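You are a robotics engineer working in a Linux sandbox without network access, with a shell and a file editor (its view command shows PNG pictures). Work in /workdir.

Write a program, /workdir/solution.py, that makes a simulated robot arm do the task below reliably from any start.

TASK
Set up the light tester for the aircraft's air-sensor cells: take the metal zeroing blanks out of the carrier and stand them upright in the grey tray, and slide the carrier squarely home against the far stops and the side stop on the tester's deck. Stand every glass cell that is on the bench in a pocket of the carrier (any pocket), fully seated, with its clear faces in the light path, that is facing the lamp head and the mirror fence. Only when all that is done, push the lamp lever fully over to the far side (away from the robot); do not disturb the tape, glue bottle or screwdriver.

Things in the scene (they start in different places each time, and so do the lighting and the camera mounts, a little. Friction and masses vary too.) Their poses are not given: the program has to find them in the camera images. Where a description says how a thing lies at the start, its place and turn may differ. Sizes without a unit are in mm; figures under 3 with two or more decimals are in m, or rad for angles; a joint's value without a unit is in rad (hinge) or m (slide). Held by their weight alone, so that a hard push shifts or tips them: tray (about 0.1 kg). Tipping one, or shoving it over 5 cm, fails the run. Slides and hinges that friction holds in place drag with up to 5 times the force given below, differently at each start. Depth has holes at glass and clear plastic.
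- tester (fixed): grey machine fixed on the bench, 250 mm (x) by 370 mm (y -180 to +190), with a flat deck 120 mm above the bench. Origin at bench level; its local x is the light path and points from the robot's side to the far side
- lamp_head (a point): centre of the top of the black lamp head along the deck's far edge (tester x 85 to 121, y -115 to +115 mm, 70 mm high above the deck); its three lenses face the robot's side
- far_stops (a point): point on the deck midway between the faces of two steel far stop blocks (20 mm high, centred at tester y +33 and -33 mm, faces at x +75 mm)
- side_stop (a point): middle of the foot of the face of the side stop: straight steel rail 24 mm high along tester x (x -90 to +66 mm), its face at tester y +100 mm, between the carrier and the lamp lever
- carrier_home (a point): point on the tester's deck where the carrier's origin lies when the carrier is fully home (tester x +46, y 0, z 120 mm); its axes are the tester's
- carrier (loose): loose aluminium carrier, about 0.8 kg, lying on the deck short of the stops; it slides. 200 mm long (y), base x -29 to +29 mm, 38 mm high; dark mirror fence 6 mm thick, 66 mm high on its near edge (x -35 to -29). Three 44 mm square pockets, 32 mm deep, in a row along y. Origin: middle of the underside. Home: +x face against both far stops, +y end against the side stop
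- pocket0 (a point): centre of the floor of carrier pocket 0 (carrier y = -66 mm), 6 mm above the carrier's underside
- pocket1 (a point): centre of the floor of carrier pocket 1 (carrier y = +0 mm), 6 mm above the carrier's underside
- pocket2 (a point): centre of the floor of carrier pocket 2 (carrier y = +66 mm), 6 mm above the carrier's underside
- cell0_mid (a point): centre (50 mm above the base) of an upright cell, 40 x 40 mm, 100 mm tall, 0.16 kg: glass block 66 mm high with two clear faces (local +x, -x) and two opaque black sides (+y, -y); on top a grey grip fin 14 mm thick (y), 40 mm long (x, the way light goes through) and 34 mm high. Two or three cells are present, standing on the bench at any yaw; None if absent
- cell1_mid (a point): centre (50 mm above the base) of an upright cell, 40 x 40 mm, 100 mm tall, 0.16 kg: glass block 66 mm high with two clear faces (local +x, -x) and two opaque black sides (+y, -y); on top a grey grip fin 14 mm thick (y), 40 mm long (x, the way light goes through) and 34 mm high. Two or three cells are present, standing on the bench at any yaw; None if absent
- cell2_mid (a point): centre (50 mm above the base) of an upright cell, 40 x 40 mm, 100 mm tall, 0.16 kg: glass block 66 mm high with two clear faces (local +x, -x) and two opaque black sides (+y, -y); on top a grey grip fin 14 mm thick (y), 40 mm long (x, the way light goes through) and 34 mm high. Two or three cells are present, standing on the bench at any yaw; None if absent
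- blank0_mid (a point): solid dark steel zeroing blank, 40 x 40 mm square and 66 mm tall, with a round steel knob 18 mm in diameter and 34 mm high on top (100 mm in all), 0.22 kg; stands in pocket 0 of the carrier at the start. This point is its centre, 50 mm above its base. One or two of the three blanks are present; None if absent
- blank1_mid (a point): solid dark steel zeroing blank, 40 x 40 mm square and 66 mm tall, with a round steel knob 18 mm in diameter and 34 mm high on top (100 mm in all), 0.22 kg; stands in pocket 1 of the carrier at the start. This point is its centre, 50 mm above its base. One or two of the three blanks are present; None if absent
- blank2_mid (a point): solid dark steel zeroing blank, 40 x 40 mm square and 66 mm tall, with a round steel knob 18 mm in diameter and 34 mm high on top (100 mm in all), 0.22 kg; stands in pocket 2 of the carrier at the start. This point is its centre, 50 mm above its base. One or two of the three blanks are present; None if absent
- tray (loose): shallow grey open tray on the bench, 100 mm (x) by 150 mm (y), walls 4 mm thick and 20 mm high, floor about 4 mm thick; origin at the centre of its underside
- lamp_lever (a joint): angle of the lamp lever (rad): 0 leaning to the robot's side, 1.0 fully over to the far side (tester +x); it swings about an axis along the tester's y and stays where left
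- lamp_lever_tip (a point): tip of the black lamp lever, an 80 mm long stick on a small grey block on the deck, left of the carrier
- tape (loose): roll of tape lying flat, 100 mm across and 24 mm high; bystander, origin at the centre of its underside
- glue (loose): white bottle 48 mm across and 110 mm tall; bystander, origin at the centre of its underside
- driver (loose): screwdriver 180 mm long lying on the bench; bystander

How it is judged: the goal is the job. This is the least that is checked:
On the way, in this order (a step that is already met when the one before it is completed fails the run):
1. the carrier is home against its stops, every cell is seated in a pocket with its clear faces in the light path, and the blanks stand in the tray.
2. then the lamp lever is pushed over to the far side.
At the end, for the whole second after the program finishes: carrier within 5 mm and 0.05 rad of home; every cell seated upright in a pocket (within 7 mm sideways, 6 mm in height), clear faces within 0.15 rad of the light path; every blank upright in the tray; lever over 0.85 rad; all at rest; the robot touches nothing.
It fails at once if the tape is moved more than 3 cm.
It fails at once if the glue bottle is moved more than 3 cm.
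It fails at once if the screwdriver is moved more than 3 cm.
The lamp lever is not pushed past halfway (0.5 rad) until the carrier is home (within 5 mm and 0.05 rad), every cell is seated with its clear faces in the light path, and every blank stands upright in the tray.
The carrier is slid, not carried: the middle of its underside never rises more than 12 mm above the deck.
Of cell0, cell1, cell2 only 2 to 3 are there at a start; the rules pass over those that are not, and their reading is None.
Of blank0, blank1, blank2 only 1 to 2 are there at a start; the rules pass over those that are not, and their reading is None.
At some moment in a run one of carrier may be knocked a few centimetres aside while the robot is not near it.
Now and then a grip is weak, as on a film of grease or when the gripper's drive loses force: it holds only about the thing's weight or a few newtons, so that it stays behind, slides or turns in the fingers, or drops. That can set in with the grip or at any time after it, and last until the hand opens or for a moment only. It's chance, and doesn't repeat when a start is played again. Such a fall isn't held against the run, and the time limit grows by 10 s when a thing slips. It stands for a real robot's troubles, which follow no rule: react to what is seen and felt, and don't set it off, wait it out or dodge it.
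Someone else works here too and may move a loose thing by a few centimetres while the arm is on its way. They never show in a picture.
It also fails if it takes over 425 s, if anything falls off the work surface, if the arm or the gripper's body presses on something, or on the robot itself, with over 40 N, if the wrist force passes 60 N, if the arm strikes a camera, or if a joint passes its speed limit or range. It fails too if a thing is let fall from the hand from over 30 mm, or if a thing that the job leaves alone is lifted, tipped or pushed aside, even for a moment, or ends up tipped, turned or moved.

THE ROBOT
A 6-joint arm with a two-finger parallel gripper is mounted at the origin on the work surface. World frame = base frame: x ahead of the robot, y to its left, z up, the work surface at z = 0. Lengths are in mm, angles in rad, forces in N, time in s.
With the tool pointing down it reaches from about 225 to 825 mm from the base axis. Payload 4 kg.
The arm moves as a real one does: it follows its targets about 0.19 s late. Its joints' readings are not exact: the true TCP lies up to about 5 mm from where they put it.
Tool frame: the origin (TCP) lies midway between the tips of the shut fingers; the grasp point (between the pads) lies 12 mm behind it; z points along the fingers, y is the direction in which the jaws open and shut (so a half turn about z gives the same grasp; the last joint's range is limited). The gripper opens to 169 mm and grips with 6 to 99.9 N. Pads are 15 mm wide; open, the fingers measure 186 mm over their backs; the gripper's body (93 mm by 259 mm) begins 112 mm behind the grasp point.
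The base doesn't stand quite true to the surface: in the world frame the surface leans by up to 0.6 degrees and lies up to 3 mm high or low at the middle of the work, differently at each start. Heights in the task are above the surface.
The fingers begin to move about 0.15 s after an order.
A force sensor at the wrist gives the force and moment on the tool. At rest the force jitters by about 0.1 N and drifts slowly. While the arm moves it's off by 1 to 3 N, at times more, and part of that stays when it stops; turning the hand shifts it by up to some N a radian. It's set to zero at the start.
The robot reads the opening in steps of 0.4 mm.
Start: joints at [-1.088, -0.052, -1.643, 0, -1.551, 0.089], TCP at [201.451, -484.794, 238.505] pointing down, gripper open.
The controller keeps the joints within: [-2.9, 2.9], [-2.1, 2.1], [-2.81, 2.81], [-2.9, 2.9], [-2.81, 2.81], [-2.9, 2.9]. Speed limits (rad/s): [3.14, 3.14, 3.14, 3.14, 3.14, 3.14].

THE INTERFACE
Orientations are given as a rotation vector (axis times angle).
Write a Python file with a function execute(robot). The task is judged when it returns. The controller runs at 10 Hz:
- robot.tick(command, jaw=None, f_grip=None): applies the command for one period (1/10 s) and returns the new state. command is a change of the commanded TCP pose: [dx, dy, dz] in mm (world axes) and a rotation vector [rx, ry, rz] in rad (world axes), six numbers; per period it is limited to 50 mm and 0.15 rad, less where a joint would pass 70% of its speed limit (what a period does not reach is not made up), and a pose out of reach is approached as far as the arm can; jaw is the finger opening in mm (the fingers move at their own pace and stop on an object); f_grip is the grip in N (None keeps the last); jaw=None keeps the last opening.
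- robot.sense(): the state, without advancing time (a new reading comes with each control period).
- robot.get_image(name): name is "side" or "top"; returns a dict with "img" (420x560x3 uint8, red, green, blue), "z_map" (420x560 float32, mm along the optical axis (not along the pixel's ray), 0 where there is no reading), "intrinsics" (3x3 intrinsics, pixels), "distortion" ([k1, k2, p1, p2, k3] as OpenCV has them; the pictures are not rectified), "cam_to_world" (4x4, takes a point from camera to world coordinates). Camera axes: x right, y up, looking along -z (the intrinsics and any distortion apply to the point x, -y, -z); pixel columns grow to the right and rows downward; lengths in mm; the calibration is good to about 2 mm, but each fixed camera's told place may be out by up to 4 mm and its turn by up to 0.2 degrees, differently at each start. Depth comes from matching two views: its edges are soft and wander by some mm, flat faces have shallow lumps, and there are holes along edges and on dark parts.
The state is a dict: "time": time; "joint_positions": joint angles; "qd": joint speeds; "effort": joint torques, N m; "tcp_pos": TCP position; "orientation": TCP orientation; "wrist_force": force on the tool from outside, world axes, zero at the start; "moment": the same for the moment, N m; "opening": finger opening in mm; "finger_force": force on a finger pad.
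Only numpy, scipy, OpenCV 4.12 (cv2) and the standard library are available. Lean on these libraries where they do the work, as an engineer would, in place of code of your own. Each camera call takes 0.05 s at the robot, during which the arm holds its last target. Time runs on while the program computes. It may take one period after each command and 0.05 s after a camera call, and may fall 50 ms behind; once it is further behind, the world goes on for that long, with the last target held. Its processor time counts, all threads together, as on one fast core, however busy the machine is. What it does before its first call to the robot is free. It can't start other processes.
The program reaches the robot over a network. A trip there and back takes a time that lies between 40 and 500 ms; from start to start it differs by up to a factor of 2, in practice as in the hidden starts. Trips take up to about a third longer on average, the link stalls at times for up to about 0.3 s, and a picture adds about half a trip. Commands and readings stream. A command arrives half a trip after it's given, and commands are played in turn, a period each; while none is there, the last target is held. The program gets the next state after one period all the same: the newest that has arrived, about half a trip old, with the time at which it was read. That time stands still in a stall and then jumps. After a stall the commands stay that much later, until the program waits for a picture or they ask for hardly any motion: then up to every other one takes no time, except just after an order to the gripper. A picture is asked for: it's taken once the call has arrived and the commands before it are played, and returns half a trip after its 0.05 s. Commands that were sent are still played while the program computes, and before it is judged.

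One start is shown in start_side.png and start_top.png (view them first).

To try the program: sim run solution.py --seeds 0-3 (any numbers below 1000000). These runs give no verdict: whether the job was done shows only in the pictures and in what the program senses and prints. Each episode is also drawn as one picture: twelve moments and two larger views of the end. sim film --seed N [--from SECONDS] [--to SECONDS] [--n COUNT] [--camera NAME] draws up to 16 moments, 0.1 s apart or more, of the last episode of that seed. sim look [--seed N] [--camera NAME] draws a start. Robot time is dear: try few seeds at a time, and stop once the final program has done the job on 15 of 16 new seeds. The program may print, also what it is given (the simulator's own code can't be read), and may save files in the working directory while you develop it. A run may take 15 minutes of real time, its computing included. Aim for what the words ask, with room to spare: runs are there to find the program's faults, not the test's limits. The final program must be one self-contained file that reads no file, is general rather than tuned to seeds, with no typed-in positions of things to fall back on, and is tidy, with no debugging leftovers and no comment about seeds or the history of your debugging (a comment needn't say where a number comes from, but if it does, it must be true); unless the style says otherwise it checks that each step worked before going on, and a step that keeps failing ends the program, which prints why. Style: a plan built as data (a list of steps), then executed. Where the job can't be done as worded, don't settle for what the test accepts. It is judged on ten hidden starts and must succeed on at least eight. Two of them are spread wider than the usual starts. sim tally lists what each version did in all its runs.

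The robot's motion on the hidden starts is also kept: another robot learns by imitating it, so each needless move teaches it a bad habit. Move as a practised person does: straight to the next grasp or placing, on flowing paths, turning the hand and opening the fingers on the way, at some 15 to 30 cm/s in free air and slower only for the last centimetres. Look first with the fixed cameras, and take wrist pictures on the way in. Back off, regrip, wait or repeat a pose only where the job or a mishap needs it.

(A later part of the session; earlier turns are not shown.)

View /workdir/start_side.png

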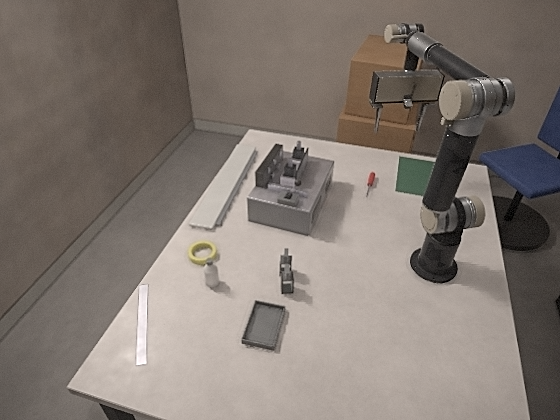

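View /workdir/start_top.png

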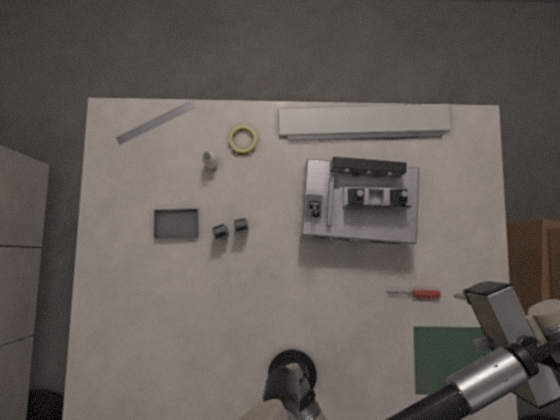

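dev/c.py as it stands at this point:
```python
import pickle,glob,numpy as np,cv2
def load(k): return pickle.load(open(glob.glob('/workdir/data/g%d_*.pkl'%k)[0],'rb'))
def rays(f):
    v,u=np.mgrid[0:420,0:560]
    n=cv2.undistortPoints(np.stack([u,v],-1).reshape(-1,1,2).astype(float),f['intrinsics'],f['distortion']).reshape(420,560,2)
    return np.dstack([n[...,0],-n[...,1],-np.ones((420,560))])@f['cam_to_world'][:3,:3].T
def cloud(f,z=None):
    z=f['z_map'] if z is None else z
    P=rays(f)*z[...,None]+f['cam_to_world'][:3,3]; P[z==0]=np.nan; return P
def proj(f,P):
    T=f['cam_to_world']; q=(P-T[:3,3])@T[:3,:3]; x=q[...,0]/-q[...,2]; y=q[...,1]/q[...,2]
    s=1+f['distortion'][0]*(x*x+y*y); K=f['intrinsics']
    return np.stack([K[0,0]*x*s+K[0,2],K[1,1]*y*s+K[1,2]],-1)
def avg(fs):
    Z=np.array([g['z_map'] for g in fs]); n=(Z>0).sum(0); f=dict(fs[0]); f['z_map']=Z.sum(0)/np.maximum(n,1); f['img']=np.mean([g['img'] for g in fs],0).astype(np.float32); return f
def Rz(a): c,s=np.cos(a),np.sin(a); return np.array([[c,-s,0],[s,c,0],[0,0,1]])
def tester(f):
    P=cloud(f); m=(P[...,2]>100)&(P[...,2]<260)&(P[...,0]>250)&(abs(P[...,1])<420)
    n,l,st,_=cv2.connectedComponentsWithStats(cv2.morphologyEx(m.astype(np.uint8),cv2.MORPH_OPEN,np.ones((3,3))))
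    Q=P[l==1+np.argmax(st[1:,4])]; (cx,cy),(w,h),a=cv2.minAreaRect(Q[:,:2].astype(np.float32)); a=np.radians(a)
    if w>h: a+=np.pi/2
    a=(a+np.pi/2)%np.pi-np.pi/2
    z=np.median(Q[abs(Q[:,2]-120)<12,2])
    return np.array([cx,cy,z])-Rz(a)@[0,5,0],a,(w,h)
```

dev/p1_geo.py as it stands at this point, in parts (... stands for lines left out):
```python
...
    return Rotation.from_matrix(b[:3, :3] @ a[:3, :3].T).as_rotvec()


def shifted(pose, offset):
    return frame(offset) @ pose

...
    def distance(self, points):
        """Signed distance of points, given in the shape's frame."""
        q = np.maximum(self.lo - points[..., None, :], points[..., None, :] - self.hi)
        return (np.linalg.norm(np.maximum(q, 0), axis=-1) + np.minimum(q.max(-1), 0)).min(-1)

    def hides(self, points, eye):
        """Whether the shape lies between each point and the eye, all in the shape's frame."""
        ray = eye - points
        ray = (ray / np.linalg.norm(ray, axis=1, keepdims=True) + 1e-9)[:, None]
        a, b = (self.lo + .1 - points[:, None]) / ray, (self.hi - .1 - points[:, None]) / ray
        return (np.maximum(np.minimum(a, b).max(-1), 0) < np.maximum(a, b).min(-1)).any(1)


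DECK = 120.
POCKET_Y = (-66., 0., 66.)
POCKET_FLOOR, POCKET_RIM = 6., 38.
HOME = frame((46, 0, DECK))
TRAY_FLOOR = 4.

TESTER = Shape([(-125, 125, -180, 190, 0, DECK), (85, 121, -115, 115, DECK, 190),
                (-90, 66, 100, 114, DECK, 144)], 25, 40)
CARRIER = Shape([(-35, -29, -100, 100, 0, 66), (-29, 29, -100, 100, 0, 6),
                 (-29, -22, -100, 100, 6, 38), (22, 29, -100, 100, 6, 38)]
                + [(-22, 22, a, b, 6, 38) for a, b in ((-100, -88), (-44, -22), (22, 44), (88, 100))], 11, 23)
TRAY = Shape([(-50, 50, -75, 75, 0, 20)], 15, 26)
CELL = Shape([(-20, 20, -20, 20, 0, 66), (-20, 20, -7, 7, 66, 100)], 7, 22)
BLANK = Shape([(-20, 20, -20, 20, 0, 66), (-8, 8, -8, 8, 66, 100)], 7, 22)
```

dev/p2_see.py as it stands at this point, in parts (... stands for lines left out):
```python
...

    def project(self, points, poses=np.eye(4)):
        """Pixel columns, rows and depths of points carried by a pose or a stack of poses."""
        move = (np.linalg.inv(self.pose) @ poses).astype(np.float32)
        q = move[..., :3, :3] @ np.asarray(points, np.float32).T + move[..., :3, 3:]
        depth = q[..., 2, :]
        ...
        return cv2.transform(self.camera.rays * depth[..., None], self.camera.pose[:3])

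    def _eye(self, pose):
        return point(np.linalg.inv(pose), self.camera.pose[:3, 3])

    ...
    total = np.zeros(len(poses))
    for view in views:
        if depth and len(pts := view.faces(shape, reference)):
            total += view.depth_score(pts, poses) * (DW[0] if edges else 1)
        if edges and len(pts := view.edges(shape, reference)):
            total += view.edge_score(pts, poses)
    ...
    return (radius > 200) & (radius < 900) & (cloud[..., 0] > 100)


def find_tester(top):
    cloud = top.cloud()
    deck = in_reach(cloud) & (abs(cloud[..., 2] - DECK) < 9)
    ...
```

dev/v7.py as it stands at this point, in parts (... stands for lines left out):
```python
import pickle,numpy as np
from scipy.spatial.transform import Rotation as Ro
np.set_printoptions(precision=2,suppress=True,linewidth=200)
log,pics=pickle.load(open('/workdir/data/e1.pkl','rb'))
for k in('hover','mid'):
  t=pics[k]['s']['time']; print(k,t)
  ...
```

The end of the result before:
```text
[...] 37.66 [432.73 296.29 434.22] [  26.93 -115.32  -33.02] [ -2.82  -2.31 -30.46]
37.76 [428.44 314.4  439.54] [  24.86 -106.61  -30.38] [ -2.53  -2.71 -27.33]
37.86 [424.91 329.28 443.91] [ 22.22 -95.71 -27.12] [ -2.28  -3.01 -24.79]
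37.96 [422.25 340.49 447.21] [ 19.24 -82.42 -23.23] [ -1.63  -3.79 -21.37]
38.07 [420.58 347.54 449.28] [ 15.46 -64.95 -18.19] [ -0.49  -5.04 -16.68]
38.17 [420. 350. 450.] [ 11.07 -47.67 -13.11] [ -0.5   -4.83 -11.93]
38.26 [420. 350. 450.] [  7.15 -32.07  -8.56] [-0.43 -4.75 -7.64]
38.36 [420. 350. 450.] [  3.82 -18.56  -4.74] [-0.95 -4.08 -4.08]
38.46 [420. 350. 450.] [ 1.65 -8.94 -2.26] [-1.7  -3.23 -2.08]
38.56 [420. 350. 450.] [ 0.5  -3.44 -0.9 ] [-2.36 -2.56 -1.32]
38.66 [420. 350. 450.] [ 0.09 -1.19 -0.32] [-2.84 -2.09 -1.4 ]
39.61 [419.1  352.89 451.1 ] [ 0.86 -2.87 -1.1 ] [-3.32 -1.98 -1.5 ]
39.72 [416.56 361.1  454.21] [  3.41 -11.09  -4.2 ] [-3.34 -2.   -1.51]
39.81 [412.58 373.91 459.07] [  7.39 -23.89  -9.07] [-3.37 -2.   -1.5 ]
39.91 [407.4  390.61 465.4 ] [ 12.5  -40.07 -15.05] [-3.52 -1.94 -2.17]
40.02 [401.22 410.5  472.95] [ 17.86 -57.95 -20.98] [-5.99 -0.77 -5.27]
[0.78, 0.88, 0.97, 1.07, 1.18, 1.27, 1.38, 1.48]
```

```bash
cd /workdir/dev; cat > p0_head.py <<'E'
"""Set up the light tester: carrier home, blanks in the tray, cells in the pockets, then the lamp lever.

Box models are fitted to the two fixed cameras' pictures. Pushing the carrier against its stops also
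tells, by touch, where the pockets lie for the arm. The plan is a list of steps, made from the scene
and made again after a mishap. Poses are 4x4 matrices in the bench frame (the world frame, levelled
to the work surface); units are mm, rad, N and s.
"""
from collections import Counter, namedtuple

import cv2
import numpy as np
from numpy.linalg import inv, norm
from scipy.spatial.transform import Rotation


class Mishap(Exception):
    """A step went wrong: look again and plan again."""


class Failure(Exception):
    """The job cannot be finished."""


E
python3 - <<'E'
s=open('p1_geo.py').read()
s=s[:s.index('DECK = 120.')]+'''DECK = 120.
HOME = frame((46, 0, DECK))
POCKETS = [frame((0, y, 6)) for y in (-66, 0, 66)]
POCKET_DEPTH = 32.
FENCE_BACK, CARRIER_END = -35., -100.
TRAY_FLOOR = 4.
LEVER_LENGTH, LEVER_LEAN, LEVER_BALL = 80., .5, 11.

TESTER = Shape([(-125, 125, -180, 190, 0, DECK), (85, 121, -115, 115, DECK, 190),
                (-90, 66, 100, 114, DECK, 144)], 25, 40, bevel=1.3)
TESTER_LINES = [((121, -110, 190), (121, 110, 190), X), ((85, -110, 190), (85, 110, 190), X),
                ((-124, -175, 119), (-124, 185, 119), X), ((-120, 189, 119), (120, 189, 119), Y),
                ((-120, -179, 119), (120, -179, 119), Y)]
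CARRIER = Shape([(-35, -29, -100, 100, 0, 66), (-29, 29, -100, 100, 0, 6),
                 (-29, -22, -100, 100, 6, 38), (22, 29, -100, 100, 6, 38)]
                + [(-22, 22, a, b, 6, 38) for a, b in ((-100, -88), (-44, -22), (22, 44), (88, 100))],
                11, 23, bevel=.4)
TRAY = Shape([(-46, 46, -71, 71, 0, 4), (-50, -46, -75, 75, 0, 20), (46, 50, -75, 75, 0, 20),
              (-46, 46, -75, -71, 0, 20), (-46, 46, 71, 75, 0, 20)], 15, 26)
CELL = Shape([(-20, 20, -20, 20, 0, 66), (-20, 20, -7, 7, 66, 100)], 7, 22, bevel=.4)
BLANK = Shape([(-20, 20, -20, 20, 0, 66), (-8, 8, -8, 8, 66, 100)], 7, 22, bevel=.4)
GLUE = Shape([(-25, 25, -25, 25, 0, 112)], 50, 120)
BALL = Shape([(-8, 8, -8, 8, -8, 8)], 4, 16)
LEVER = Shape([(-13, 13, -13, 13, -70, 13), (0, 40, -6, 6, -70, -15), (0, 72, -28, 28, -98, -66)], 50, 120)
HAND_BODY = Shape([(-30, 30, -129.5, 129.5, -245, -145)], 14, 34, bevel=.5)


'''
s=s.replace('np.linalg.norm','norm')
open('p1_geo.py','w').write(s)
s=open('p2_see.py').read()
s=s[:s.index('def find_tester')].replace('np.linalg.inv','inv').replace('np.linalg.norm','norm').replace('(DW[0] if edges else 1)','(.12 if edges else 1)')
s+='''def sharpest_yaw(view, tester):
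    """The yaw at which the tester's long edges look sharpest when averaged along their length."""
    turns, sharpness = np.arange(-12, 13) * .0025, 0
    poses = tester @ frame(np.zeros(3), np.outer(turns, Z))
    for a, b, across in TESTER_LINES:
        strip = np.linspace(a, b, 60)[:, None] + np.arange(-8, 9)[:, None] * across
        u, v, _ = view.camera.project(strip.reshape(-1, 3), poses)
        profile = sample(view.grey, u, v, cv2.INTER_CUBIC).reshape(len(turns), 60, -1).mean(1)
        sharpness += np.sqrt((np.diff(profile) ** 2 * np.hanning(18)[1:-1]).sum(1))
    k = np.clip(sharpness.argmax(), 3, len(turns) - 4)
    curve = np.polyfit(turns[k - 3:k + 4], sharpness[k - 3:k + 4], 2)
    return yaw_of(tester) + np.clip(-curve[1] / (2 * curve[0]), turns[k - 3], turns[k + 3])


def find_tester(top, side):
    """The tester's pose as each of the two cameras sees it, with a common yaw."""
    cloud = top.cloud()
    deck = (in_reach(cloud) & (abs(cloud[..., 2] - DECK) < 9)).astype(np.uint8)
    found = blobs(cv2.morphologyEx(deck, cv2.MORPH_OPEN, np.ones((3, 3))), 1500)
    if not found:
        raise Failure("the tester is not in sight")
    centre, size, angle = cv2.minAreaRect(cloud[found[0]][:, :2].copy())
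    yaw = (np.radians(angle) + (size[0] > size[1]) * np.pi / 2 + np.pi / 2) % np.pi - np.pi / 2
    pose = flat(*centre, 0, yaw) @ frame((0, -5, 0))
    pose, _ = best_of(TESTER, [top], nudges(pose, planar(4, .015), 3), pose, edges=False)
    from_top, _ = refine(TESTER, [top], pose, planar(2, .008), 3)
    pose, _ = best_of(TESTER, [side], nudges(from_top, planar(3, .008), (5, 5, 0, 0, 0, 2)), from_top)
    from_side, _ = refine(TESTER, [side], pose, planar(1.5, .004))
    fits = ((top, from_top), (side, from_side))
    yaw = np.mean([sharpest_yaw(view, pose) for view, pose in fits])
    return [refine(TESTER, [view], flat(*pose[:3, 3], yaw), planar(1, 0))[0] for view, pose in fits]


def find_carrier(views, tester):
    """Search the whole deck."""
    pose = tester @ frame((-15, -35, DECK))
    poses = nudges(pose, planar(9, .1), (9, 8, 0, 0, 0, 6), pose)
    pose, _ = best_of(CARRIER, views[:1], poses, pose, edges=False)
    pose, _ = best_of(CARRIER, views, nudges(pose, planar(3, .03), 3), pose, edges=False)
    return refine(CARRIER, views, pose, planar(1.5, .012))[0]


def find_ball(top, tester):
    """Centre of the lever's ball, in the tester's frame: the highest thing left of the side stop."""
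    local = cv2.transform(top.cloud(), inv(tester)[:3])
    x, y, z = np.moveaxis(local, -1, 0)
    found = blobs((abs(x) < 125) & (y > 125) & (y < 195) & (z > 205) & (z < 260), 8)
    if not found:
        raise Failure("the lamp lever is not in sight")
    pts = local[found[0]]
    crown = np.percentile(pts[:, 2], 85)
    return np.append(pts[pts[:, 2] > crown - 9, :2].mean(0), crown + 2 - LEVER_BALL)


def find_upright(shape, views, x, y):
    """Pose of a thing that stands on the bench with its top near (x, y)."""
    starts = [flat(x, y, 0, yaw) for yaw in np.arange(6) * np.pi / 6]
    fits = [best_of(shape, views, nudges(p, planar(2.5, np.pi / 18), (2, 2, 0, 0, 0, 1)), p) for p in starts]
    return refine(shape, views, max(fits, key=lambda fit: fit[1])[0], planar(1.5, .07))[0]


def lightness(views, pose):
    """Brightness of a standing thing's lower part, as a share of the bench's around it."""
    angles = np.linspace(0, 2 * np.pi, 24, endpoint=False)
    ring = 70 * np.column_stack([np.cos(angles), np.sin(angles), 0 * angles])
    shares = []
    for view in views:
        pts = view.faces(CELL, pose)
        pts = pts[(pts[:, 2] < 67) & ~(np.nan_to_num(view.depth_gap(pts, pose)[0], neginf=0) < -30)]
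        bench = np.percentile(sample(view.grey, *view.camera.project(ring, pose)[:2]), 70)
        shares += list(sample(view.grey, *view.camera.project(pts, pose)[:2])[0] / bench) if len(pts) else []
    return np.median(shares)


def find_tray(top, side):
    """The tray is a low rectangle that is darker than the bench along all four sides."""
    step, size = 5., 360
    ticks = (np.arange(size) - size / 2) * step
    grid = lattice(ticks, ticks, [12.])
    u, v, depth = (a.reshape(size, size) for a in top.camera.project(grid))
    shade = np.log(sample(top.grey, u, v, cv2.INTER_LINEAR) + 5)
    low = (abs(sample(top.front, u, v) - depth) < 30) & in_reach(grid).reshape(size, size)
    layers = cv2.merge([shade * low, low.astype(np.float32)])

    def mean(image, along_x, along_y):
        total, weight = cv2.split(cv2.blur(image, (along_y, along_x)))
        return total / np.maximum(weight, 1e-3), weight

    best_score, best = .25, None
    for yaw in np.arange(0, 180, 10):
        spin = cv2.getRotationMatrix2D((size / 2, size / 2), float(yaw), 1)
        turned = cv2.warpAffine(layers, spin, (size, size))
        inside, known = mean(turned, 17, 27)
        sides = []
        for window, axis, gap in (((3, 25), 0, 13), ((15, 3), 1, 18)):
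            outside, seen = mean(turned, *window)
            sides += [np.roll(np.where(seen > .2, outside, -9), s, axis) - inside for s in (-gap, gap)]
        score = (np.min(sides, 0) + np.mean(sides, 0)) * (known > .7)
        if score.max() > best_score:
            row, col = np.unravel_index(score.argmax(), score.shape)
            y, x = (cv2.invertAffineTransform(spin) @ (col, row, 1) - size / 2) * step
            best_score, best = score.max(), flat(x, y, 0, -np.radians(yaw))
    if best is None:
        raise Failure("the tray is not in sight")
    return refine(TRAY, [top, side], best, planar(2, .03), 3)[0]


def track(shape, views, pose, avoid=()):
    """A thing's new pose if it has clearly been slid aside (up to 6 cm), else None."""
    _, stay = refine(shape, views, pose, planar(1.2, .012), 1)
    turn = 6 / norm(shape.corners[:, :2], axis=1).max()
    poses = nudges(pose, planar(6, turn), (10, 10, 0, 0, 0, min(5, int(.7 / turn))))
    for other in avoid:
        poses = poses[norm(poses[:, :3, 3] - other, axis=1) > 38]
    coarse, _ = best_of(shape, views, poses, pose, edges=shape is TRAY)
    coarse, _ = best_of(shape, views, nudges(coarse, planar(2.5, turn / 2), 3), coarse)
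    found, score = refine(shape, views, coarse, planar(1.2, turn / 5))
    gone = norm(apply(found, shape.corners) - apply(pose, shape.corners), axis=1)
    return found if score > 1.04 * stay and max(gone.max() / 2, norm((found - pose)[:3, 3])) > 4 else None


'''
open('p2_see.py','w').write(s)
E
cat > p3_scene.py <<'E'
# ---------------------------------------------------------------- the scene


class Thing:
    """A shape with a pose: on its own, or relative to the thing that holds it."""

    def __init__(self, name, shape, local, holder=None):
        self.name, self.shape, self.local, self.holder = name, shape, local, holder

    @property
    def pose(self):
        return self.local if self.holder is None else self.holder.pose @ self.local

    @property
    def upright(self):
        return self.pose[2, 2] > np.cos(.15)


class Relief:
    """Height of whatever stands on the bench, on a grid."""
    STEP, HALF = 4., 1000.

    def __init__(self, heights=None):
        n = int(2 * self.HALF / self.STEP)
        self.heights = np.zeros((n, n), np.float32) if heights is None else heights

    def _index(self, points):
        index = np.rint((np.nan_to_num(points[..., :2]) + self.HALF) / self.STEP).astype(np.int32)
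        return np.clip(index, 0, len(self.heights) - 1)

    def at(self, points):
        index = self._index(points)
        return self.heights[index[..., 1], index[..., 0]]

    def with_points(self, points):
        heights, index = self.heights.copy(), self._index(points)
        np.maximum.at(heights, (index[:, 1], index[:, 0]), points[:, 2])
        return Relief(heights)

    def with_things(self, things):
        heights = np.zeros_like(self.heights)
        boxes = [box for t in things for box in apply(t.pose, t.shape.corners).reshape(-1, 8, 3)]
        for box in sorted(boxes, key=lambda box: box[:, 2].max()):
            cv2.fillConvexPoly(heights, cv2.convexHull(self._index(box)), float(box[:, 2].max()))
        return Relief(np.maximum(heights, self.heights))

    def grown(self, margin):
        size = 2 * int(round(margin / self.STEP)) + 1
        return Relief(cv2.dilate(self.heights, cv2.getStructuringElement(cv2.MORPH_ELLIPSE, (size, size))))

    def clearance(self, poses, points):
        """Least height of the points above the relief, for a pose or for each of a stack of poses."""
        world = apply(poses, points)
        return (world[..., 2] - self.at(world)).min(-1)


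class Scene:
    """What the cameras have found."""

    def __init__(self, top, side):
        views = [top, side]
        told = [level(view) for view in views]
        from_top, from_side = find_tester(top, side)
        gap = (from_top - from_side)[:3, 3]
        side.camera.pose = shifted(side.camera.pose, gap)
        self.to_world = between(told[0], told[1] @ frame(-gap), .5)
        self.tester = Thing("tester", TESTER, from_top)
        self.lever = Thing("lever", LEVER, frame(find_ball(top, from_top)), self.tester)
        self.carrier = Thing("carrier", CARRIER, find_carrier(views, from_top))
        self.tray = Thing("tray", TRAY, find_tray(top, side))
        self.carrier_home = False
        self.blanks = [Thing(f"blank {i}", BLANK, pocket, self.carrier) for i, pocket in enumerate(POCKETS)
                       if presence(BLANK, [top], self.carrier.pose @ pocket)[1] < .4]
        self.cells, self.bottles = [], []
        cloud = top.cloud()
        tall = in_reach(cloud) & (abs(cloud[..., 2] - 102) < 18)
        tall[tall] = TESTER.distance(apply(inv(from_top), cloud[tall])) > 18
        for blob in blobs(tall, 14):
            pose = find_upright(CELL, views, *cloud[blob][:, :2].mean(0))
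            if presence(CELL, views, pose)[1] > .4:
                continue
            if lightness(views, pose) < .68:
                self.cells.append(Thing(f"cell {len(self.cells)}", CELL, pose))
            else:
                self.bottles.append(Thing("glue", GLUE, pose))
        if not (1 <= len(self.blanks) <= 2 and 2 <= len(self.cells) <= 3):
            raise Failure(f"found {len(self.blanks)} blanks and {len(self.cells)} cells, which cannot be right")
        rest = cloud[in_reach(cloud) & (cloud[..., 2] > 12) & (cloud[..., 2] < 130)]
        self.clutter = Relief().with_points(self.unexplained(rest, 16))

    @property
    def pieces(self):
        return self.blanks + self.cells

    def things(self, without=None):
        every = [self.tester, self.lever, self.carrier, self.tray] + self.bottles + self.pieces
        return [t for t in every if t is not without]

    def relief(self, without=None):
        return self.clutter.with_things(self.things(without))

    def unexplained(self, points, margin, without=None):
        for thing in self.things(without):
            points = points[thing.shape.distance(apply(inv(thing.pose), points)) > margin]
        return points

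    def follow(self, thing, views):
        """Update the pose of a thing, or of its holder, that has been moved; tells whether it was."""
        thing = thing.holder or thing
        others = [t.pose[:3, 3] for t in self.pieces + self.bottles if t is not thing and thing in self.pieces]
        pose = track(thing.shape, views, thing.pose, others)
        if pose is not None:
            print(f"the {thing.name} has been moved by {norm((pose - thing.pose)[:3, 3]):.0f} mm")
            thing.local = pose
            self.carrier_home &= thing is not self.carrier
        return pose is not None

    def settle(self, thing, pose):
        """Note where a cell or blank rests: seated in a pocket, standing in the tray, or loose."""
        thing.holder, thing.local = None, pose
        if not thing.upright:
            return
        in_carrier, in_tray = inv(self.carrier.pose) @ pose, inv(self.tray.pose) @ pose
        for pocket in POCKETS:
            if norm((in_carrier - pocket)[:3, 3]) < 9:
                quarters = round(yaw_of(in_carrier) / (np.pi / 2))
                thing.holder, thing.local = self.carrier, pocket @ flat(0, 0, 0, quarters * np.pi / 2)
        if (abs(in_tray[:3, 3] - TRAY_FLOOR * Z) < (32, 57, 7)).all():
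            thing.holder, thing.local = self.tray, flat(*in_tray[:2, 3], TRAY_FLOOR, yaw_of(in_tray))

    def in_place(self, thing):
        if thing.shape is BLANK:
            return thing.holder is self.tray
        return thing.holder is self.carrier and abs(thing.local[0, 0]) > .9

    def search(self, thing, views):
        """Find a cell or blank that is not where it should be; it may lie any way up."""
        clouds = [view.cloud() for view in views]
        pts = np.vstack([c[in_reach(c) & (c[..., 2] > 16) & (c[..., 2] < 270)] for c in clouds])
        pts = self.unexplained(pts[pts[:, 2] > self.clutter.grown(16).at(pts) + 14], 9, thing)
        below = self.relief(thing)
        pts = pts[pts[:, 2] < below.grown(30).at(pts) + 115]
        if len(pts) < 20:
            raise Failure(f"the {thing.name} is nowhere to be seen")
        crowd = KDTree(pts).query_ball_point(pts, 30)
        centre = pts[max(crowd, key=len)].mean(0)
        floors = below.at(centre + lattice([-25, 0, 25], [-25, 0, 25], [0]))
        floors = {z for z in (0, TRAY_FLOOR, DECK, DECK + 6, DECK + 38) if (abs(floors - z) < 2).any()} or {floors.min()}
        middle, fits = frame(-40 * Z), []
        ways_up = [(40, frame(), 6), (20, frame(rotvec=np.pi / 2 * X), 24), (20, frame(rotvec=np.pi / 2 * Y), 24)]
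        for floor in floors:
            for height, lie, yaws in ways_up:
                for yaw in np.arange(yaws) * np.pi / (6 if yaws == 6 else 12):
                    pose = flat(*centre[:2], floor + height, yaw) @ lie @ middle
                    pose, _ = best_of(thing.shape, views, nudges(pose, planar(8, 0), 5), pose, edges=False)
                    fits.append((self._explains(thing.shape, views, pose, pts), pose))
        finals = []
        for _, pose in sorted(fits, key=lambda fit: -fit[0])[:5]:
            for steps, first in ((planar(2.5, .1), 2), ((2, 2, 2.5, .1, .1, .05), 1), ((1.5, 1.5, 1.5, .06, .06, .04), 1)):
                pose, score = refine(thing.shape, views, pose, steps, first, frame(point(pose, 40 * Z)))
            finals.append((score * self._explains(thing.shape, views, pose, pts), pose))
        pose = max(finals, key=lambda fit: fit[0])[1]
        if presence(thing.shape, views, pose)[1] > .35:
            raise Failure(f"the {thing.name} cannot be made out")
        self.settle(thing, pose)

    @staticmethod
    def _explains(shape, views, pose, points):
        """How many of the points lie on the shape, less for a shape that is seen through."""
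        near = np.exp(-(shape.distance(apply(inv(pose), points)) / 7) ** 2).sum()
        return near * (1 - presence(shape, views, pose)[1]) ** 2


E
sed -i 's/^from scipy.spatial.transform import Rotation/from scipy.spatial import KDTree\nfrom scipy.spatial.transform import Rotation/' p0_head.py
python3 - <<'E'
s=open('p1_geo.py').read()
s=s.replace('def shifted(','''def between(a, b, share):
    """The pose (or stack of poses) a given share of the way from a to b."""
    share = np.asarray(share)[..., None]
    return frame(a[:3, 3] + share * (b - a)[:3, 3], share * turn_between(a, b)) @ shifted(a, -a[:3, 3])


def shifted(''')
open('p1_geo.py','w').write(s)
E
cat > p4_arm.py <<'E'
# ---------------------------------------------------------------- the arm

PERIOD = .1
CRUISE, NEAR, TURN_RATE = 280., 140., 1.1
GRIP = 30.
PAD_WIDTH, FINGER_THICKNESS, PAD_DEPTH = 15., 8.5, 12.
SENSOR_BEHIND = 285.
SHOULDER_HEIGHT, SHOULDER_ASIDE, UPPER_ARM, FOREARM, HAND_LENGTH = 232.4, -46.5, 407.5, 544.3, 390.2
JOINT_RANGE = np.array([2.9, 2.1, 2.81, 2.9, 2.81, 2.9])
DOWN = frame(rotvec=np.pi * X)


def joints_for(poses):
    """Joint angles, elbow up, for a stack of tool poses; NaN where out of reach."""
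    x, y, z = (poses[:, :3, 3] - HAND_LENGTH * poses[:, :3, 2] - SHOULDER_HEIGHT * Z).T
    with np.errstate(invalid="ignore"):
        out = np.sqrt(x * x + y * y - SHOULDER_ASIDE ** 2)
        bend = np.arccos((out ** 2 + z ** 2 - UPPER_ARM ** 2 - FOREARM ** 2) / (2 * UPPER_ARM * FOREARM))
    base = np.arctan2(y, x) - np.arctan2(SHOULDER_ASIDE, out)
    lift = np.arctan2(out, z) - np.arctan2(FOREARM * np.sin(bend), UPPER_ARM + FOREARM * np.cos(bend))
    forearm = Rotation.from_euler("ZY", np.nan_to_num(np.column_stack([base, lift + bend])))
    w = (forearm.inv() * Rotation.from_matrix(poses[:, :3, :3])).as_matrix()
    return np.column_stack([base, lift, -bend, np.arctan2(w[:, 1, 2], w[:, 0, 2]),
                            -np.arccos(np.clip(w[:, 2, 2], -1, 1)), np.arctan2(-w[:, 2, 1], w[:, 2, 0])])


def workable(poses):
    """Whether a sequence of tool poses keeps well inside the joints' ranges and off the singularities."""
    q = joints_for(np.asarray(poses))
    return bool((abs(q) < JOINT_RANGE - .1).all() and (q[:, 2] < -.25).all() and (q[:, 4] < -.3).all()
                and (abs(np.diff(q, axis=0)) < 2).all())


def hand_points(opening):
    """Points on the outside of the hand, in the tool frame."""
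    sides = np.array([[-1], [1]])
    fingers = lattice([-7.5, 0, 7.5], (sides * (opening / 2 + np.array([0, 8.5]))).ravel(), np.arange(-120, 1, 20))
    slides = lattice([-20, 0, 20], (sides * (opening / 2 + np.arange(0, 51, 12))).ravel(), [-124])
    body = lattice(np.linspace(-30, 30, 6), np.linspace(-130, 130, 21), [-145, -245])
    bracket = lattice([-40, -52, -64], [-16, 0, 16], [-124, -165])
    wrist = lattice([-65, 0, 65], [-65, 0, 65], [-330, -450])
    return np.vstack([fingers, slides, body, bracket, wrist])


def taut(heights):
    """The heights of a string pulled tight over equally spaced posts."""
    index = np.arange(len(heights))
    hull = ConvexHull(np.vstack([np.column_stack([index, heights]), [(0, -1e4), (index[-1], -1e4)]])).vertices
    hull = np.sort(hull[hull < len(heights)])
    return np.interp(index, hull, heights[hull])


class Arm:
    """Streams commands, and reports poses and forces in the bench frame."""

    def __init__(self, robot, to_world):
        self.robot, self.to_world = robot, to_world
        self.history = deque([robot.sense()], maxlen=15)
        self.command = self._read()
        self.jaw, self.held_width = self.state["opening"], None

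    @property
    def state(self):
        return self.history[-1]

    def _read(self):
        return frame(self.state["tcp_pos"], self.state["orientation"])

    @property
    def target(self):
        return inv(self.to_world) @ self.command

    @property
    def pose(self):
        return inv(self.to_world) @ self._read()

    def wrench(self, count=1):
        """Force and moment (N mm) on the tool, as the median of the last readings."""
        states = list(self.history)[-count:]
        return np.median([(s["wrist_force"], 1e3 * s["moment"]) for s in states], 0) @ self.to_world[:3, :3]

    def correct(self, offset):
        """The hand is really this far from where it was believed to be."""
        self.to_world = self.to_world @ frame(-np.asarray(offset))

    def tick(self, pose):
        command = self.to_world @ pose
        change = np.append((command - self.command)[:3, 3], turn_between(self.command, command))
        self.history.append(self.robot.tick(change, jaw=self.jaw, f_grip=GRIP))
        self.command = command
        if self.held_width and self.state["opening"] < self.held_width - 6:
            self.held_width = None
            raise Mishap("it slipped out of the fingers")

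    def hold(self, periods):
        for _ in range(periods):
            self.tick(self.target)

    def picture(self, name):
        shot = self.robot.get_image(name)
        self.history.append(self.robot.sense())
        return shot

    def come_to_rest(self):
        """Wait for the arm to arrive in free air, and take its reading as the commanded pose."""
        for _ in range(20):
            if abs(self.state["qd"]).max() < .006 and norm((self.command - self._read())[:3, 3]) < 6:
                break
            self.hold(1)
        self.command = self._read()

    def glide(self, legs, limit=None):
        """Move smoothly through (pose, speed) legs; a force above the limit is a collision."""
        start = self.target
        knots = np.array([np.append(p[:3, 3], turn_between(start, p)) for p in [start] + [p for p, _ in legs]])
        steps = np.diff(knots, axis=0)
        times = np.maximum(norm(steps[:, :3], axis=1) / [v for _, v in legs], norm(steps[:, 3:], axis=1) / TURN_RATE)
        times = np.append(0, np.cumsum(times + 1e-6))
        blend = np.hanning(23) / np.hanning(23).sum()
        ticks = np.arange(1, np.ceil(times[-1] / PERIOD) + 5) * PERIOD
        moments = ticks[:, None] - np.linspace(-.02, 4.2 * PERIOD, len(blend))
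        path = np.column_stack([np.interp(moments, times, knot) @ blend for knot in knots.T])
        rest = self.wrench(3)[0]
        for pose in frame(path[:, :3], path[:, 3:]) @ shifted(start, -start[:3, 3]):
            self.tick(pose)
            if limit and norm(self.wrench()[0] - rest) > limit:
                self.give_way()
                raise Mishap("the hand ran into something")

    def give_way(self):
        """Take the load off: go back to where the arm was last read."""
        for pose in between(self.target, self.pose, np.arange(1, 4) / 3):
            self.tick(pose)

    def feel(self, direction, sure, most, force, rest, speed=9., lead=3.):
        """Creep along a direction until the force rises (True) or the hand has gone `most` mm (False).

        Beyond the first `sure` mm the command stays at most `lead` mm ahead of the reading. The arm
        yields like a spring, so that bounds the force however late the readings come.
        """
        start, gone = self.target, 0.
        for _ in range(int(4 * most / speed / PERIOD) + 30):
            reached = (self.pose - start)[:3, 3] @ direction
            if (rest - self.wrench()[0]) @ direction > force:
                return True
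            if reached > most:
                return False
            gone = max(gone, min(gone + speed * PERIOD, max(sure, reached + lead)))
            self.tick(shifted(start, gone * direction))
        raise Mishap("the hand is stuck")


E
sed -i 's/^from scipy.spatial import KDTree/from scipy.spatial import ConvexHull, KDTree/; s/import Counter, namedtuple/import Counter, deque, namedtuple/' p0_head.py
cat > p5_job.py <<'E'
# ---------------------------------------------------------------- grasps

Grasp = namedtuple("Grasp", "tool width cost")
HEADROOM = 24.
JAW_PLAY = 30.


def grasps_for(thing):
    """Ways to hold a cell or blank: by the fin or knob, or by the block if it must be stood up."""
    grasps = []
    for quarter in range(4):
        for tilt in np.radians(np.arange(-75, 76, 15)):
            if thing.upright:
                if abs(tilt) > .8 or (thing.shape is CELL and quarter % 2):
                    continue
                height, width = 88 - 5 * abs(tilt), 14 if thing.shape is CELL else 18
            else:
                height, width = 46, 40
            tool = flat(0, 0, height, quarter * np.pi / 2) @ DOWN @ frame(rotvec=tilt * Y)
            depth = PAD_DEPTH - (2 if thing.upright else 4)
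            grasps.append(Grasp(tool @ frame(depth * Z), width, 4 * abs(tilt) * thing.upright))
    return grasps


# ---------------------------------------------------------------- the steps


class Job:
    def __init__(self, robot):
        shots = [robot.get_image(name) for name in ("top", "side")]
        self.cameras = {name: Camera(shot) for name, shot in zip(("top", "side"), shots)}
        self.scene = Scene(*[View(camera, [shot]) for camera, shot in zip(self.cameras.values(), shots)])
        self.arm = Arm(robot, self.scene.to_world)
        self.calibrated = False
        self.held = self.grip = self.doubtful = None

    def look(self, *names):
        return [View(self.cameras[name], [self.arm.picture(name)]) for name in names]

    # Moving about

    def outline(self):
        """Points on the hand and on what it holds, in the tool frame."""
        pts = hand_points(self.arm.jaw if self.held is None else self.arm.held_width)
        if self.held is None:
            return pts
        return np.vstack([pts, apply(inv(self.grip), np.vstack([self.held.shape.corners, self.held.shape.faces[::3]]))])

    def route(self, goal):
        """Legs of a path over everything in the way that ends as low above the goal as is safe."""
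        relief = self.scene.relief(self.held).grown(12)
        poses = between(self.arm.target, goal, np.linspace(0, 1, 40))
        lift = np.maximum(HEADROOM - relief.clearance(poses, self.outline()), 0)
        poses[:, 2, 3] = taut(poses[:, 2, 3] + lift)
        if not workable(self.arm.to_world @ poses):
            raise Mishap("the way there is out of the arm's range")
        return [(poses[0], 1.3 * NEAR)] + [(pose, CRUISE) for pose in poses[1:]]

    def travel(self, goal):
        self.arm.glide(self.route(goal), limit=20)

    def calibrate(self, side):
        """Find the hand's body in a picture, to tie the cameras to the arm."""
        believed = self.arm.pose
        seen, _ = refine(HAND_BODY, [side], believed, (2.5, 2.5, 2.5, 0, 0, 0), 4)
        self.arm.correct((seen - believed)[:3, 3])
        self.calibrated = True

    # Sliding the carrier home

    def push(self, direction, distance):
        """Slide something until it meets its stop, about `distance` away; returns the hand's pose there."""
        arm = self.arm
        rest = arm.wrench(3)[0]
        brisk = max(distance - 5, 0)
        arm.glide([(shifted(arm.target, brisk * direction), 70)], limit=35)
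        if not arm.feel(direction, 5, 25, 13, rest, speed=12, lead=6):
            raise Mishap("it met no stop")
        return arm.pose

    def slide_home(self):
        """Push the fence with both fingers to the far stops, then the carrier's end to the side stop."""
        arm, scene = self.arm, self.scene
        carrier, home = scene.carrier, scene.tester.pose @ HOME
        ahead, left = home[:3, 0], home[:3, 1]
        spread, slant, height = 104., .25, 13.
        behind = FENCE_BACK - PAD_WIDTH / 2
        arm.jaw = spread
        for _ in range(3):
            start = carrier.pose @ frame((behind - 14, 0, height)) @ DOWN
            self.travel(shifted(start, 50 * Z))
            arm.come_to_rest()
            views = self.look("side")
            if not self.calibrated:
                self.calibrate(views[0])
            if not scene.follow(carrier, views):
                break
        touching = carrier.pose @ frame((behind, 0, height)) @ DOWN
        aside = (inv(home) @ carrier.pose)[1, 3]
        square = home @ frame((behind, aside, height)) @ DOWN
        gap = (square - touching)[:3, 3] @ ahead
        arm.glide([(start, NEAR), (between(touching, square, max(1 - 8 / max(gap, 8), 0)), 90)], limit=35)
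        arm.glide([(shifted(square, -5 * ahead), 40)], limit=35)
        miss = (square - self.push(ahead, 5))[:3, 3] @ ahead
        if abs(miss) > 9:
            raise Mishap("the carrier stuck short of the far stops")
        arm.correct(miss * ahead)

        def cradle(y, clear, turn):
            """The left finger at the fence, the right one beyond the carrier's end, which is at y."""
            reach = PAD_WIDTH / 2 * np.cos(turn) + FINGER_THICKNESS / 2 * np.sin(turn)
            half = (spread + FINGER_THICKNESS) / 2
            return home @ flat(FENCE_BACK - reach - clear + half * np.sin(turn),
                               y + spread / 2 * np.cos(turn) - PAD_WIDTH / 2 * np.sin(turn), height, turn) @ DOWN

        beyond = aside + CARRIER_END - 12
        arm.glide([(shifted(square, -7 * ahead), 80), (cradle(beyond - 3, 7, 0), NEAR),
                   (cradle(beyond, 3, slant), 80), (cradle(beyond + 8, 0, slant), 40)])
        flush = cradle(CARRIER_END, 0, slant)
        miss = (flush - self.push(left, (flush - arm.target)[:3, 3] @ left))[:3, 3] @ left
        if abs(miss) > 9:
            raise Mishap("the carrier stuck short of the side stop")
        arm.correct(miss * left)
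        carrier.local, scene.carrier_home = home, True
        arm.glide([(cradle(CARRIER_END - 6, 5, slant), 60)])

    # Moving a cell or a blank

    def choose(self, thing, holder, spot):
        """The grasp, and the thing's turn at its destination, that fit at both ends with the least turning."""
        arm, relief = self.arm, self.scene.relief(thing).grown(5)
        turns = {self.scene.carrier: 2, self.scene.tray: 4, None: 8}[holder]
        base = np.eye(4) if holder is None else holder.pose
        options = []
        for grasp in grasps_for(thing):
            pick, pts = thing.pose @ grasp.tool, hand_points(grasp.width + JAW_PLAY)
            room = relief.clearance(pick, pts)
            if pick[2, 2] > -.45 or room < 2:
                continue
            for k in range(turns):
                turned = spot @ flat(0, 0, 0, 2 * np.pi * k / turns)
                put = base @ turned @ grasp.tool
                if holder is self.scene.carrier and put[:3, 1] @ base[:3, 1] > 0:
                    continue
                tight = max(8 - min(room, relief.clearance(put, pts)), 0)
                cost = grasp.cost + tight / 2 + norm(turn_between(arm.target, pick)) + norm(turn_between(pick, put))
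                cost += 0 if thing.upright else 8 * abs(pick[2, 1]) + 2 * (2 + pick[2, 2] + put[2, 2])
                if tight <= 6:
                    options.append((cost, grasp, turned, pick, put))
        for _, grasp, turned, pick, put in sorted(options, key=lambda option: option[0]):
            stops = [arm.target, shifted(pick, 60 * Z), pick, shifted(pick, 100 * Z), shifted(put, 100 * Z), put]
            if workable(arm.to_world @ np.vstack([between(a, b, np.linspace(0, 1, 6)) for a, b in pairwise(stops)])):
                return grasp, turned
        raise Failure(f"there is no room to take hold of the {thing.name}")

    def pick_up(self, thing, holder, spot):
        """Grip a thing; returns its pose-to-be in the holder."""
        arm = self.arm
        for _ in range(3):
            grasp, turned = self.choose(thing, holder, spot)
            arm.jaw = grasp.width + JAW_PLAY
            self.travel(thing.pose @ grasp.tool)
            views = self.look("side")
            if not self.scene.follow(thing, views):
                break
        self.doubtful = thing
        if presence(thing.shape, views, thing.pose)[1] > .45:
            raise Mishap("it is not where it was")
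        arm.glide([(thing.pose @ grasp.tool, NEAR)], limit=12)
        arm.jaw = 0
        for _ in range(25):
            arm.hold(1)
            steady = abs(arm.state["opening"] - arm.history[-2]["opening"]) < .5
            if steady and arm.state["opening"] < grasp.width + 3 and arm.state["time"] > arm.history[-2]["time"]:
                break
        if abs(arm.state["opening"] - grasp.width) > 4:
            raise Mishap(f"the fingers closed to {arm.state['opening']:.0f} mm, not {grasp.width}")
        self.held, self.grip, arm.held_width = thing, grasp.tool, grasp.width
        return turned

    def see_grip(self, side):
        """Measure how the held thing sits between the pads: it can only shift and turn in their plane."""
        shape, tool = self.held.shape, self.arm.pose
        believed, pads = tool @ inv(self.grip), tool @ frame(-PAD_DEPTH * Z)
        pose, score = refine(shape, [side], believed, (1.5, 0, 1.5, 0, 0, 0), 3, pads)
        poses = nudges(believed, (4, 0, 3, 0, .06, 0), (2, 0, 8, 0, 10, 0), pads)
        slid, _ = best_of(shape, [side], poses, believed)
        slid, slid_score = refine(shape, [side], slid, (1.5, 0, 1.5, 0, .02, 0), 2, pads)
        if slid_score > 1.06 * score:
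            print(f"the {self.held.name} has shifted in the fingers")
            pose = slid
        if presence(shape, [side], pose)[1] > .45:
            raise Mishap("it is not seen in the fingers")
        self.grip = inv(pose) @ tool

    def touch_down(self, tool, rest):
        """Lower the held thing until it bears on what is below."""
        self.arm.glide([(shifted(tool, 3.5 * Z), NEAR)], limit=15)
        if not self.arm.feel(-Z, 5, 14, 4, rest, speed=12):
            raise Mishap("nothing was felt under it")

    def enter_pocket(self, seat, rest):
        """Lower the held cell past the pocket's rim; on the rim, the wrist's moment tells which way to shift."""
        arm, above = self.arm, POCKET_DEPTH + 3
        stride, last = np.full(2, 2.2), np.zeros(2)
        arm.glide([(shifted(seat @ self.grip, (above + 25) * Z), NEAR), (shifted(seat @ self.grip, above * Z), 70)], limit=15)
        for _ in range(8):
            if not arm.feel(-Z, 4.5, 5.5, 4, rest):
                return seat
            arm.hold(3)
            loaded = arm.wrench(3)
            sensor = point(arm.pose, -SENSOR_BEHIND * Z)
            arm.glide([(shifted(seat @ self.grip, above * Z), 40)])
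            arm.hold(4)
            force, moment = loaded - arm.wrench(2)
            on_line = sensor + np.cross(force, moment) / (force @ force)
            contact = on_line + force * (seat[2, 3] + POCKET_DEPTH - on_line[2]) / force[2]
            toward = point(inv(seat), contact)[:2]
            toward *= abs(toward) > .45 * abs(toward).max()
            toward /= abs(toward).max()
            stride[toward * last < 0] *= .6
            last = np.where(toward != 0, toward, last)
            print(f"the {self.held.name} touched the pocket's rim")
            seat = seat @ frame(np.append(-stride * toward, 0))
            arm.glide([(shifted(seat @ self.grip, above * Z), 40)])
        raise Mishap("it would not go into the pocket")

    def put_down(self, holder, spot):
        arm, scene, thing = self.arm, self.scene, self.held

        def seat():
            return spot if holder is None else holder.pose @ spot

        self.travel(seat() @ self.grip)
        arm.hold(3)
        views = self.look("side")
        self.see_grip(views[0])
        if holder is not None:
            scene.follow(holder, views)
        if norm((arm.target @ inv(self.grip) - seat())[:2, 3]) > 6:
            self.travel(seat() @ self.grip)
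        rest, pose = arm.wrench(2)[0], seat()
        if holder is scene.carrier:
            pose = self.enter_pocket(pose, rest)
        self.touch_down(pose @ self.grip, rest)
        high = (arm.pose @ inv(self.grip) - pose)[2, 3]
        if high > 6:
            raise Mishap(f"it stopped {high:.0f} mm too high")
        self.release(seat())

    def release(self, pose):
        arm = self.arm
        arm.jaw, arm.held_width = arm.held_width + JAW_PLAY, None
        self.scene.settle(self.held, pose)
        self.held = self.doubtful = None
        arm.glide([(shifted(arm.pose, .5 * Z), 40)])

    def move(self, thing, holder, spot):
        turned = self.pick_up(thing, holder, spot)
        for attempt in range(3):
            try:
                return self.put_down(holder, turned)
            except Mishap as trouble:
                if self.arm.held_width is None:
                    raise
                print(f"the {thing.name}: {trouble}")
        raise Failure(f"the {thing.name} could not be set down")

    # The lever

    def inspect(self):
        """Look the set-up over before the lamp is lit."""
        scene = self.scene
        self.travel(self.arm.target)
        views = self.look("side", "top")
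        scene.follow(scene.tray, views)
        if scene.follow(scene.carrier, views):
            raise Mishap("the carrier is not home")
        for thing in scene.pieces:
            if presence(thing.shape, views, thing.pose)[1] > .3:
                self.doubtful = thing
                raise Mishap(f"the {thing.name} is not standing in its place")

    def throw_lever(self):
        arm, scene = self.arm, self.scene
        ball = scene.lever.pose
        ahead, throw = ball[:3, 0], 2 * LEVER_LENGTH * np.sin(LEVER_LEAN)
        touching = ball @ frame((-LEVER_BALL - PAD_WIDTH / 2, 0, -10)) @ DOWN
        start = shifted(touching, -16 * ahead)
        arm.jaw = 0
        arm.glide(self.route(start) + [(start, NEAR), (shifted(touching, (throw - 7) * ahead), 90)], limit=35)
        arm.feel(ahead, 7, 14, 6, arm.wrench(4)[0], speed=12, lead=6)
        back = shifted(arm.pose, -12 * ahead)
        arm.glide([(back, 80), (shifted(back, 90 * Z), NEAR)])
        arm.hold(2)
        angles = np.linspace(-.1, 1.15, 51)
        arc = LEVER_LENGTH * np.column_stack([np.sin(angles - LEVER_LEAN) + np.sin(LEVER_LEAN), 0 * angles,
                                              np.cos(angles - LEVER_LEAN) - np.cos(LEVER_LEAN)])
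        poses = ball @ frame(arc, 0 * arc)
        side, = self.look("side")
        angle = angles[side.depth_score(side.faces(BALL, ball), poses).argmax()]
        print(f"the lever stands at {angle:.2f} rad")
        if angle < .88:
            raise Mishap("the lever is not fully over")

    # After a mishap

    def recover(self):
        """Open the hand, get clear, and find out where things are now."""
        arm, scene, thing = self.arm, self.scene, self.doubtful
        self.held = self.doubtful = None
        if thing is not None:
            arm.jaw = max(arm.state["opening"], 14) + JAW_PLAY
            arm.hold(3)
        self.travel(arm.target)
        arm.come_to_rest()
        if thing is not None:
            seen, through = presence(thing.shape, self.look("side"), thing.pose)
            if seen > .3 and through < .15:
                return
        self.travel(flat(260, -400, 330, -.6) @ DOWN)
        views = self.look("top", "side")
        pose = find_carrier(views, scene.tester.pose)
        if norm(apply(pose, CARRIER.corners) - apply(scene.carrier.pose, CARRIER.corners), axis=1).max() > 5:
            scene.carrier.local, scene.carrier_home = pose, False
        scene.follow(scene.tray, views)
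        for piece in sorted(scene.pieces, key=lambda piece: piece is thing):
            if piece is thing or presence(piece.shape, views, piece.pose)[1] > .3:
                scene.search(piece, views)


# ---------------------------------------------------------------- the plan

Step = namedtuple("Step", "text action args")
TRIES = 4


def free_spot(scene, thing):
    """An open place on the bench, near a thing, to stand it on."""
    spots = lattice(np.arange(300, 660, 20), np.arange(-500, 501, 20), [0])
    relief = scene.relief(thing)
    crowding = (relief.grown(64).at(spots) > 0) * 1e3 + (relief.grown(140).at(spots) > 115) * 300
    awkward = 3 * np.maximum(abs(norm(spots, axis=1) - 520) - 70, 0)
    return frame(spots[(crowding + awkward + norm(spots - thing.pose[:3, 3], axis=1)).argmin()])


def make_plan(scene):
    """What is left to do. Blanks and cells take turns, so that the hand seldom travels empty."""
    carrier, tray = scene.carrier, scene.tray
    blanks = sorted((b for b in scene.blanks if not scene.in_place(b)), key=lambda b: (b.holder is carrier, b.local[1, 3]))
    cells = sorted((c for c in scene.cells if not scene.in_place(c)), key=lambda c: -c.pose[1, 3])
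    taken = [b.local[1, 3] for b in scene.blanks if b.holder is tray]
    slots = [0] if len(scene.blanks) == 1 else [-np.copysign(40, taken[0])] if taken else [35, -35]
    if not taken:
        slots.sort(key=lambda y: point(tray.pose, y * Y)[1])
    unloads = [Step(f"stand the {b.name} in the tray", Job.move, (b, tray, frame((0, y, TRAY_FLOOR))))
               for b, y in zip(blanks, slots)]
    plan = [unloads.pop(0) for b in blanks if b.holder is not carrier]
    strays = [c for c in cells if not c.upright or c.pose[2, 3] > 15]
    plan += [Step(f"stand the {c.name} on the bench", Job.move, (c, None, free_spot(scene, c))) for c in strays]
    if not scene.carrier_home:
        plan.append(Step("slide the carrier home", Job.slide_home, ()))
    filled = {p: round(p.local[1, 3]) for p in scene.pieces if p.holder is carrier and p not in strays}
    while unloads or cells:
        if unloads:
            plan.append(unloads.pop(0))
            del filled[plan[-1].args[0]]
        if cells:
            cell = cells.pop(0)
            pocket = next(p for p in POCKETS if round(p[1, 3]) not in filled.values())
            filled[cell] = round(pocket[1, 3])
            plan.append(Step(f"seat the {cell.name}", Job.move, (cell, carrier, pocket)))
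    return plan + [Step("inspect the set-up", Job.inspect, ()), Step("push the lamp lever over", Job.throw_lever, ())]


def execute(robot):
    try:
        job = Job(robot)
        plan, failed = make_plan(job.scene), Counter()
        while plan:
            step, was_home = plan.pop(0), job.scene.carrier_home
            print(f"{job.arm.state['time']:5.1f} s: {step.text}")
            try:
                step.action(job, *step.args)
                if was_home and not job.scene.carrier_home:
                    plan = make_plan(job.scene)
            except Mishap as trouble:
                print(f"mishap: {trouble}")
                failed[step.text] += 1
                if failed[step.text] == TRIES:
                    raise Failure(f"could not {step.text} in {TRIES} tries") from trouble
                job.recover()
                plan = make_plan(job.scene)
        print("done")
    except (Failure, Mishap) as reason:
        print(f"stopped: {reason}")
E
sed -i 's/^from collections import.*/&\nfrom itertools import pairwise/' p0_head.py
cat > build.sh <<'E'
cd /workdir/dev; cat p0_head.py p1_geo.py p2_see.py p3_scene.py p4_arm.py p5_job.py > ../solution.py
cat ../solution.py rec.py > run.py
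for x in "$@"; do cat $x >> run.py; done
E
cat > rec.py <<'E'

import pickle, traceback, copy, time as _time, builtins
_execute=execute; EV=[]; CUR={}
class Rec:
    def __init__(s,r): s.r=r; s.log=[]; s.pics=[]
    def sense(s): return s.r.sense()
    def tick(s,c,**k):
        st=s.r.tick(c,**k); j=CUR['job']; s.log.append(dict(st,c=np.array(c),jaw=k.get('jaw'),cmd=j.arm.command.copy(),tw=j.arm.to_world.copy())); return st
    def get_image(s,n):
        f=s.r.get_image(n); j=CUR.get('job'); st=s.r.sense(); e=dict(name=n,f=f,s=st,i=len(s.log))
        if j is not None and hasattr(j,'held'):
            e.update(tw=j.arm.to_world.copy(),cam=j.cameras[n].pose.copy(),held=j.held.name if j.held else None,grip=j.grip,things={t.name:t.pose.copy() for t in j.scene.things()})
        s.pics.append(e); return f
_ji=Job.__init__
def _init(self,r): CUR['job']=self; _ji(self,r)
Job.__init__=_init
def print(*a):
    R=CUR['R']; EV.append((len(R.log),' '.join(map(str,a)))); builtins.print(*a)
def note(k,v): EV.append((len(CUR['R'].log),(k,v)))
_co=Arm.correct
def _c(self,o): print('   correct',np.round(o,2)); _co(self,o)
Arm.correct=_c
_sg=Job.see_grip
def _s(self,side):
    g=self.grip; _sg(self,side); d=inv(g)@self.grip; print('   grip',np.round(d[:3,3],2),np.round(turn_between(np.eye(4),d),3))
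Job.see_grip=_s
def execute(robot):
    R=CUR['R']=Rec(robot); EV.clear(); CUR.pop('job',None)
    try: _execute(R)
    except Exception: builtins.print(traceback.format_exc())
    finally:
        k='%05d'%(abs(R.pics[0]['f']['cam_to_world'][0,3])*100); builtins.print('rec',k)
        pickle.dump((R.log,R.pics,EV),open('/workdir/data/r%s.pkl'%k,'wb'))
E
sh build.sh; cat > t6.py <<'E'
import sys,time; sys.path.insert(0,'/workdir')
from c import load,pickle
from solution import *
cv2.setNumThreads(1); np.set_printoptions(precision=2,suppress=True,linewidth=200)
def xyy(p): return '(%.0f %.0f %.2f)'%(p[0,3],p[1,3],yaw_of(p))
def scene(d,i=0):
    V=[View(Camera(d[n][i]),[d[n][i]]) for n in('top','side')]; return Scene(*V),V
if __name__=='__main__':
  log,_=pickle.load(open('/workdir/data/e1.pkl','rb')); L=log[::70]
  print(abs(joints_for(np.array([frame(s['tcp_pos'],s['orientation']) for s in L]))-[s['joint_positions'] for s in L]).max(1))
  for k in range(12):
    d=load(k); t=time.process_time(); S,V=scene(d); t=time.process_time()-t
    print(k,'%.2f'%t,xyy(S.tester.pose),S.lever.local[:3,3],xyy(S.tray.pose),[b.name[-1] for b in S.blanks],np.array([lightness(V,c.pose) for c in S.cells+S.bottles]),S.clutter.heights.max())
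    t=time.process_time(); W=[View(V[1].camera,[d['side'][1]])]; print('    moved?',[S.follow(x,W) for x in [S.carrier,S.tray]+S.cells],'%.2f'%(time.process_time()-t))
E
python3 t6.py
```

```text
[0. 0. 0. 0. 0. 0.]
0 0.68 (500 -89 -0.20) [-66.17 157.78 214.89] (324 397 -0.01) ['1', '2'] [0.44 0.48 0.43 0.95] 128.96446
    moved? [False, False, False, False, False] 0.24
1 0.65 (516 -40 0.03) [-66.52 153.97 213.17] (448 457 0.07) ['0'] [0.39 0.38 0.4  0.69] 120.69192
    moved? [False, False, False, False, False] 0.21
2 0.65 (583 -219 -0.16) [-50.2  155.64 217.87] (368 369 0.01) ['0'] [0.46 0.42 0.81] 124.77733
    moved? [False, False, False, False] 0.20
3 0.64 (597 -132 -0.17) [-50.53 159.36 219.52] (501 238 0.01) ['2'] [0.52 0.43 0.92] 125.38478
    moved? [False, False, False, False] 0.22
Traceback (most recent call last):
  File "/workdir/dev/t6.py", line 12, in <module>
    d=load(k); t=time.process_time(); S,V=scene(d); t=time.process_time()-t
                                          ~~~~~^^^
  File "/workdir/dev/t6.py", line 7, in scene
    V=[View(Camera(d[n][i]),[d[n][i]]) for n in('top','side')]; return Scene(*V),V
                                                                       ~~~~~^^^^
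  File "/workdir/solution.py", line 507, in __init__
    raise Failure(f"found {len(self.blanks)} blanks and {len(self.cells)} cells, which cannot be right")
solution.Failure: found 0 blanks and 3 cells, which cannot be right
```

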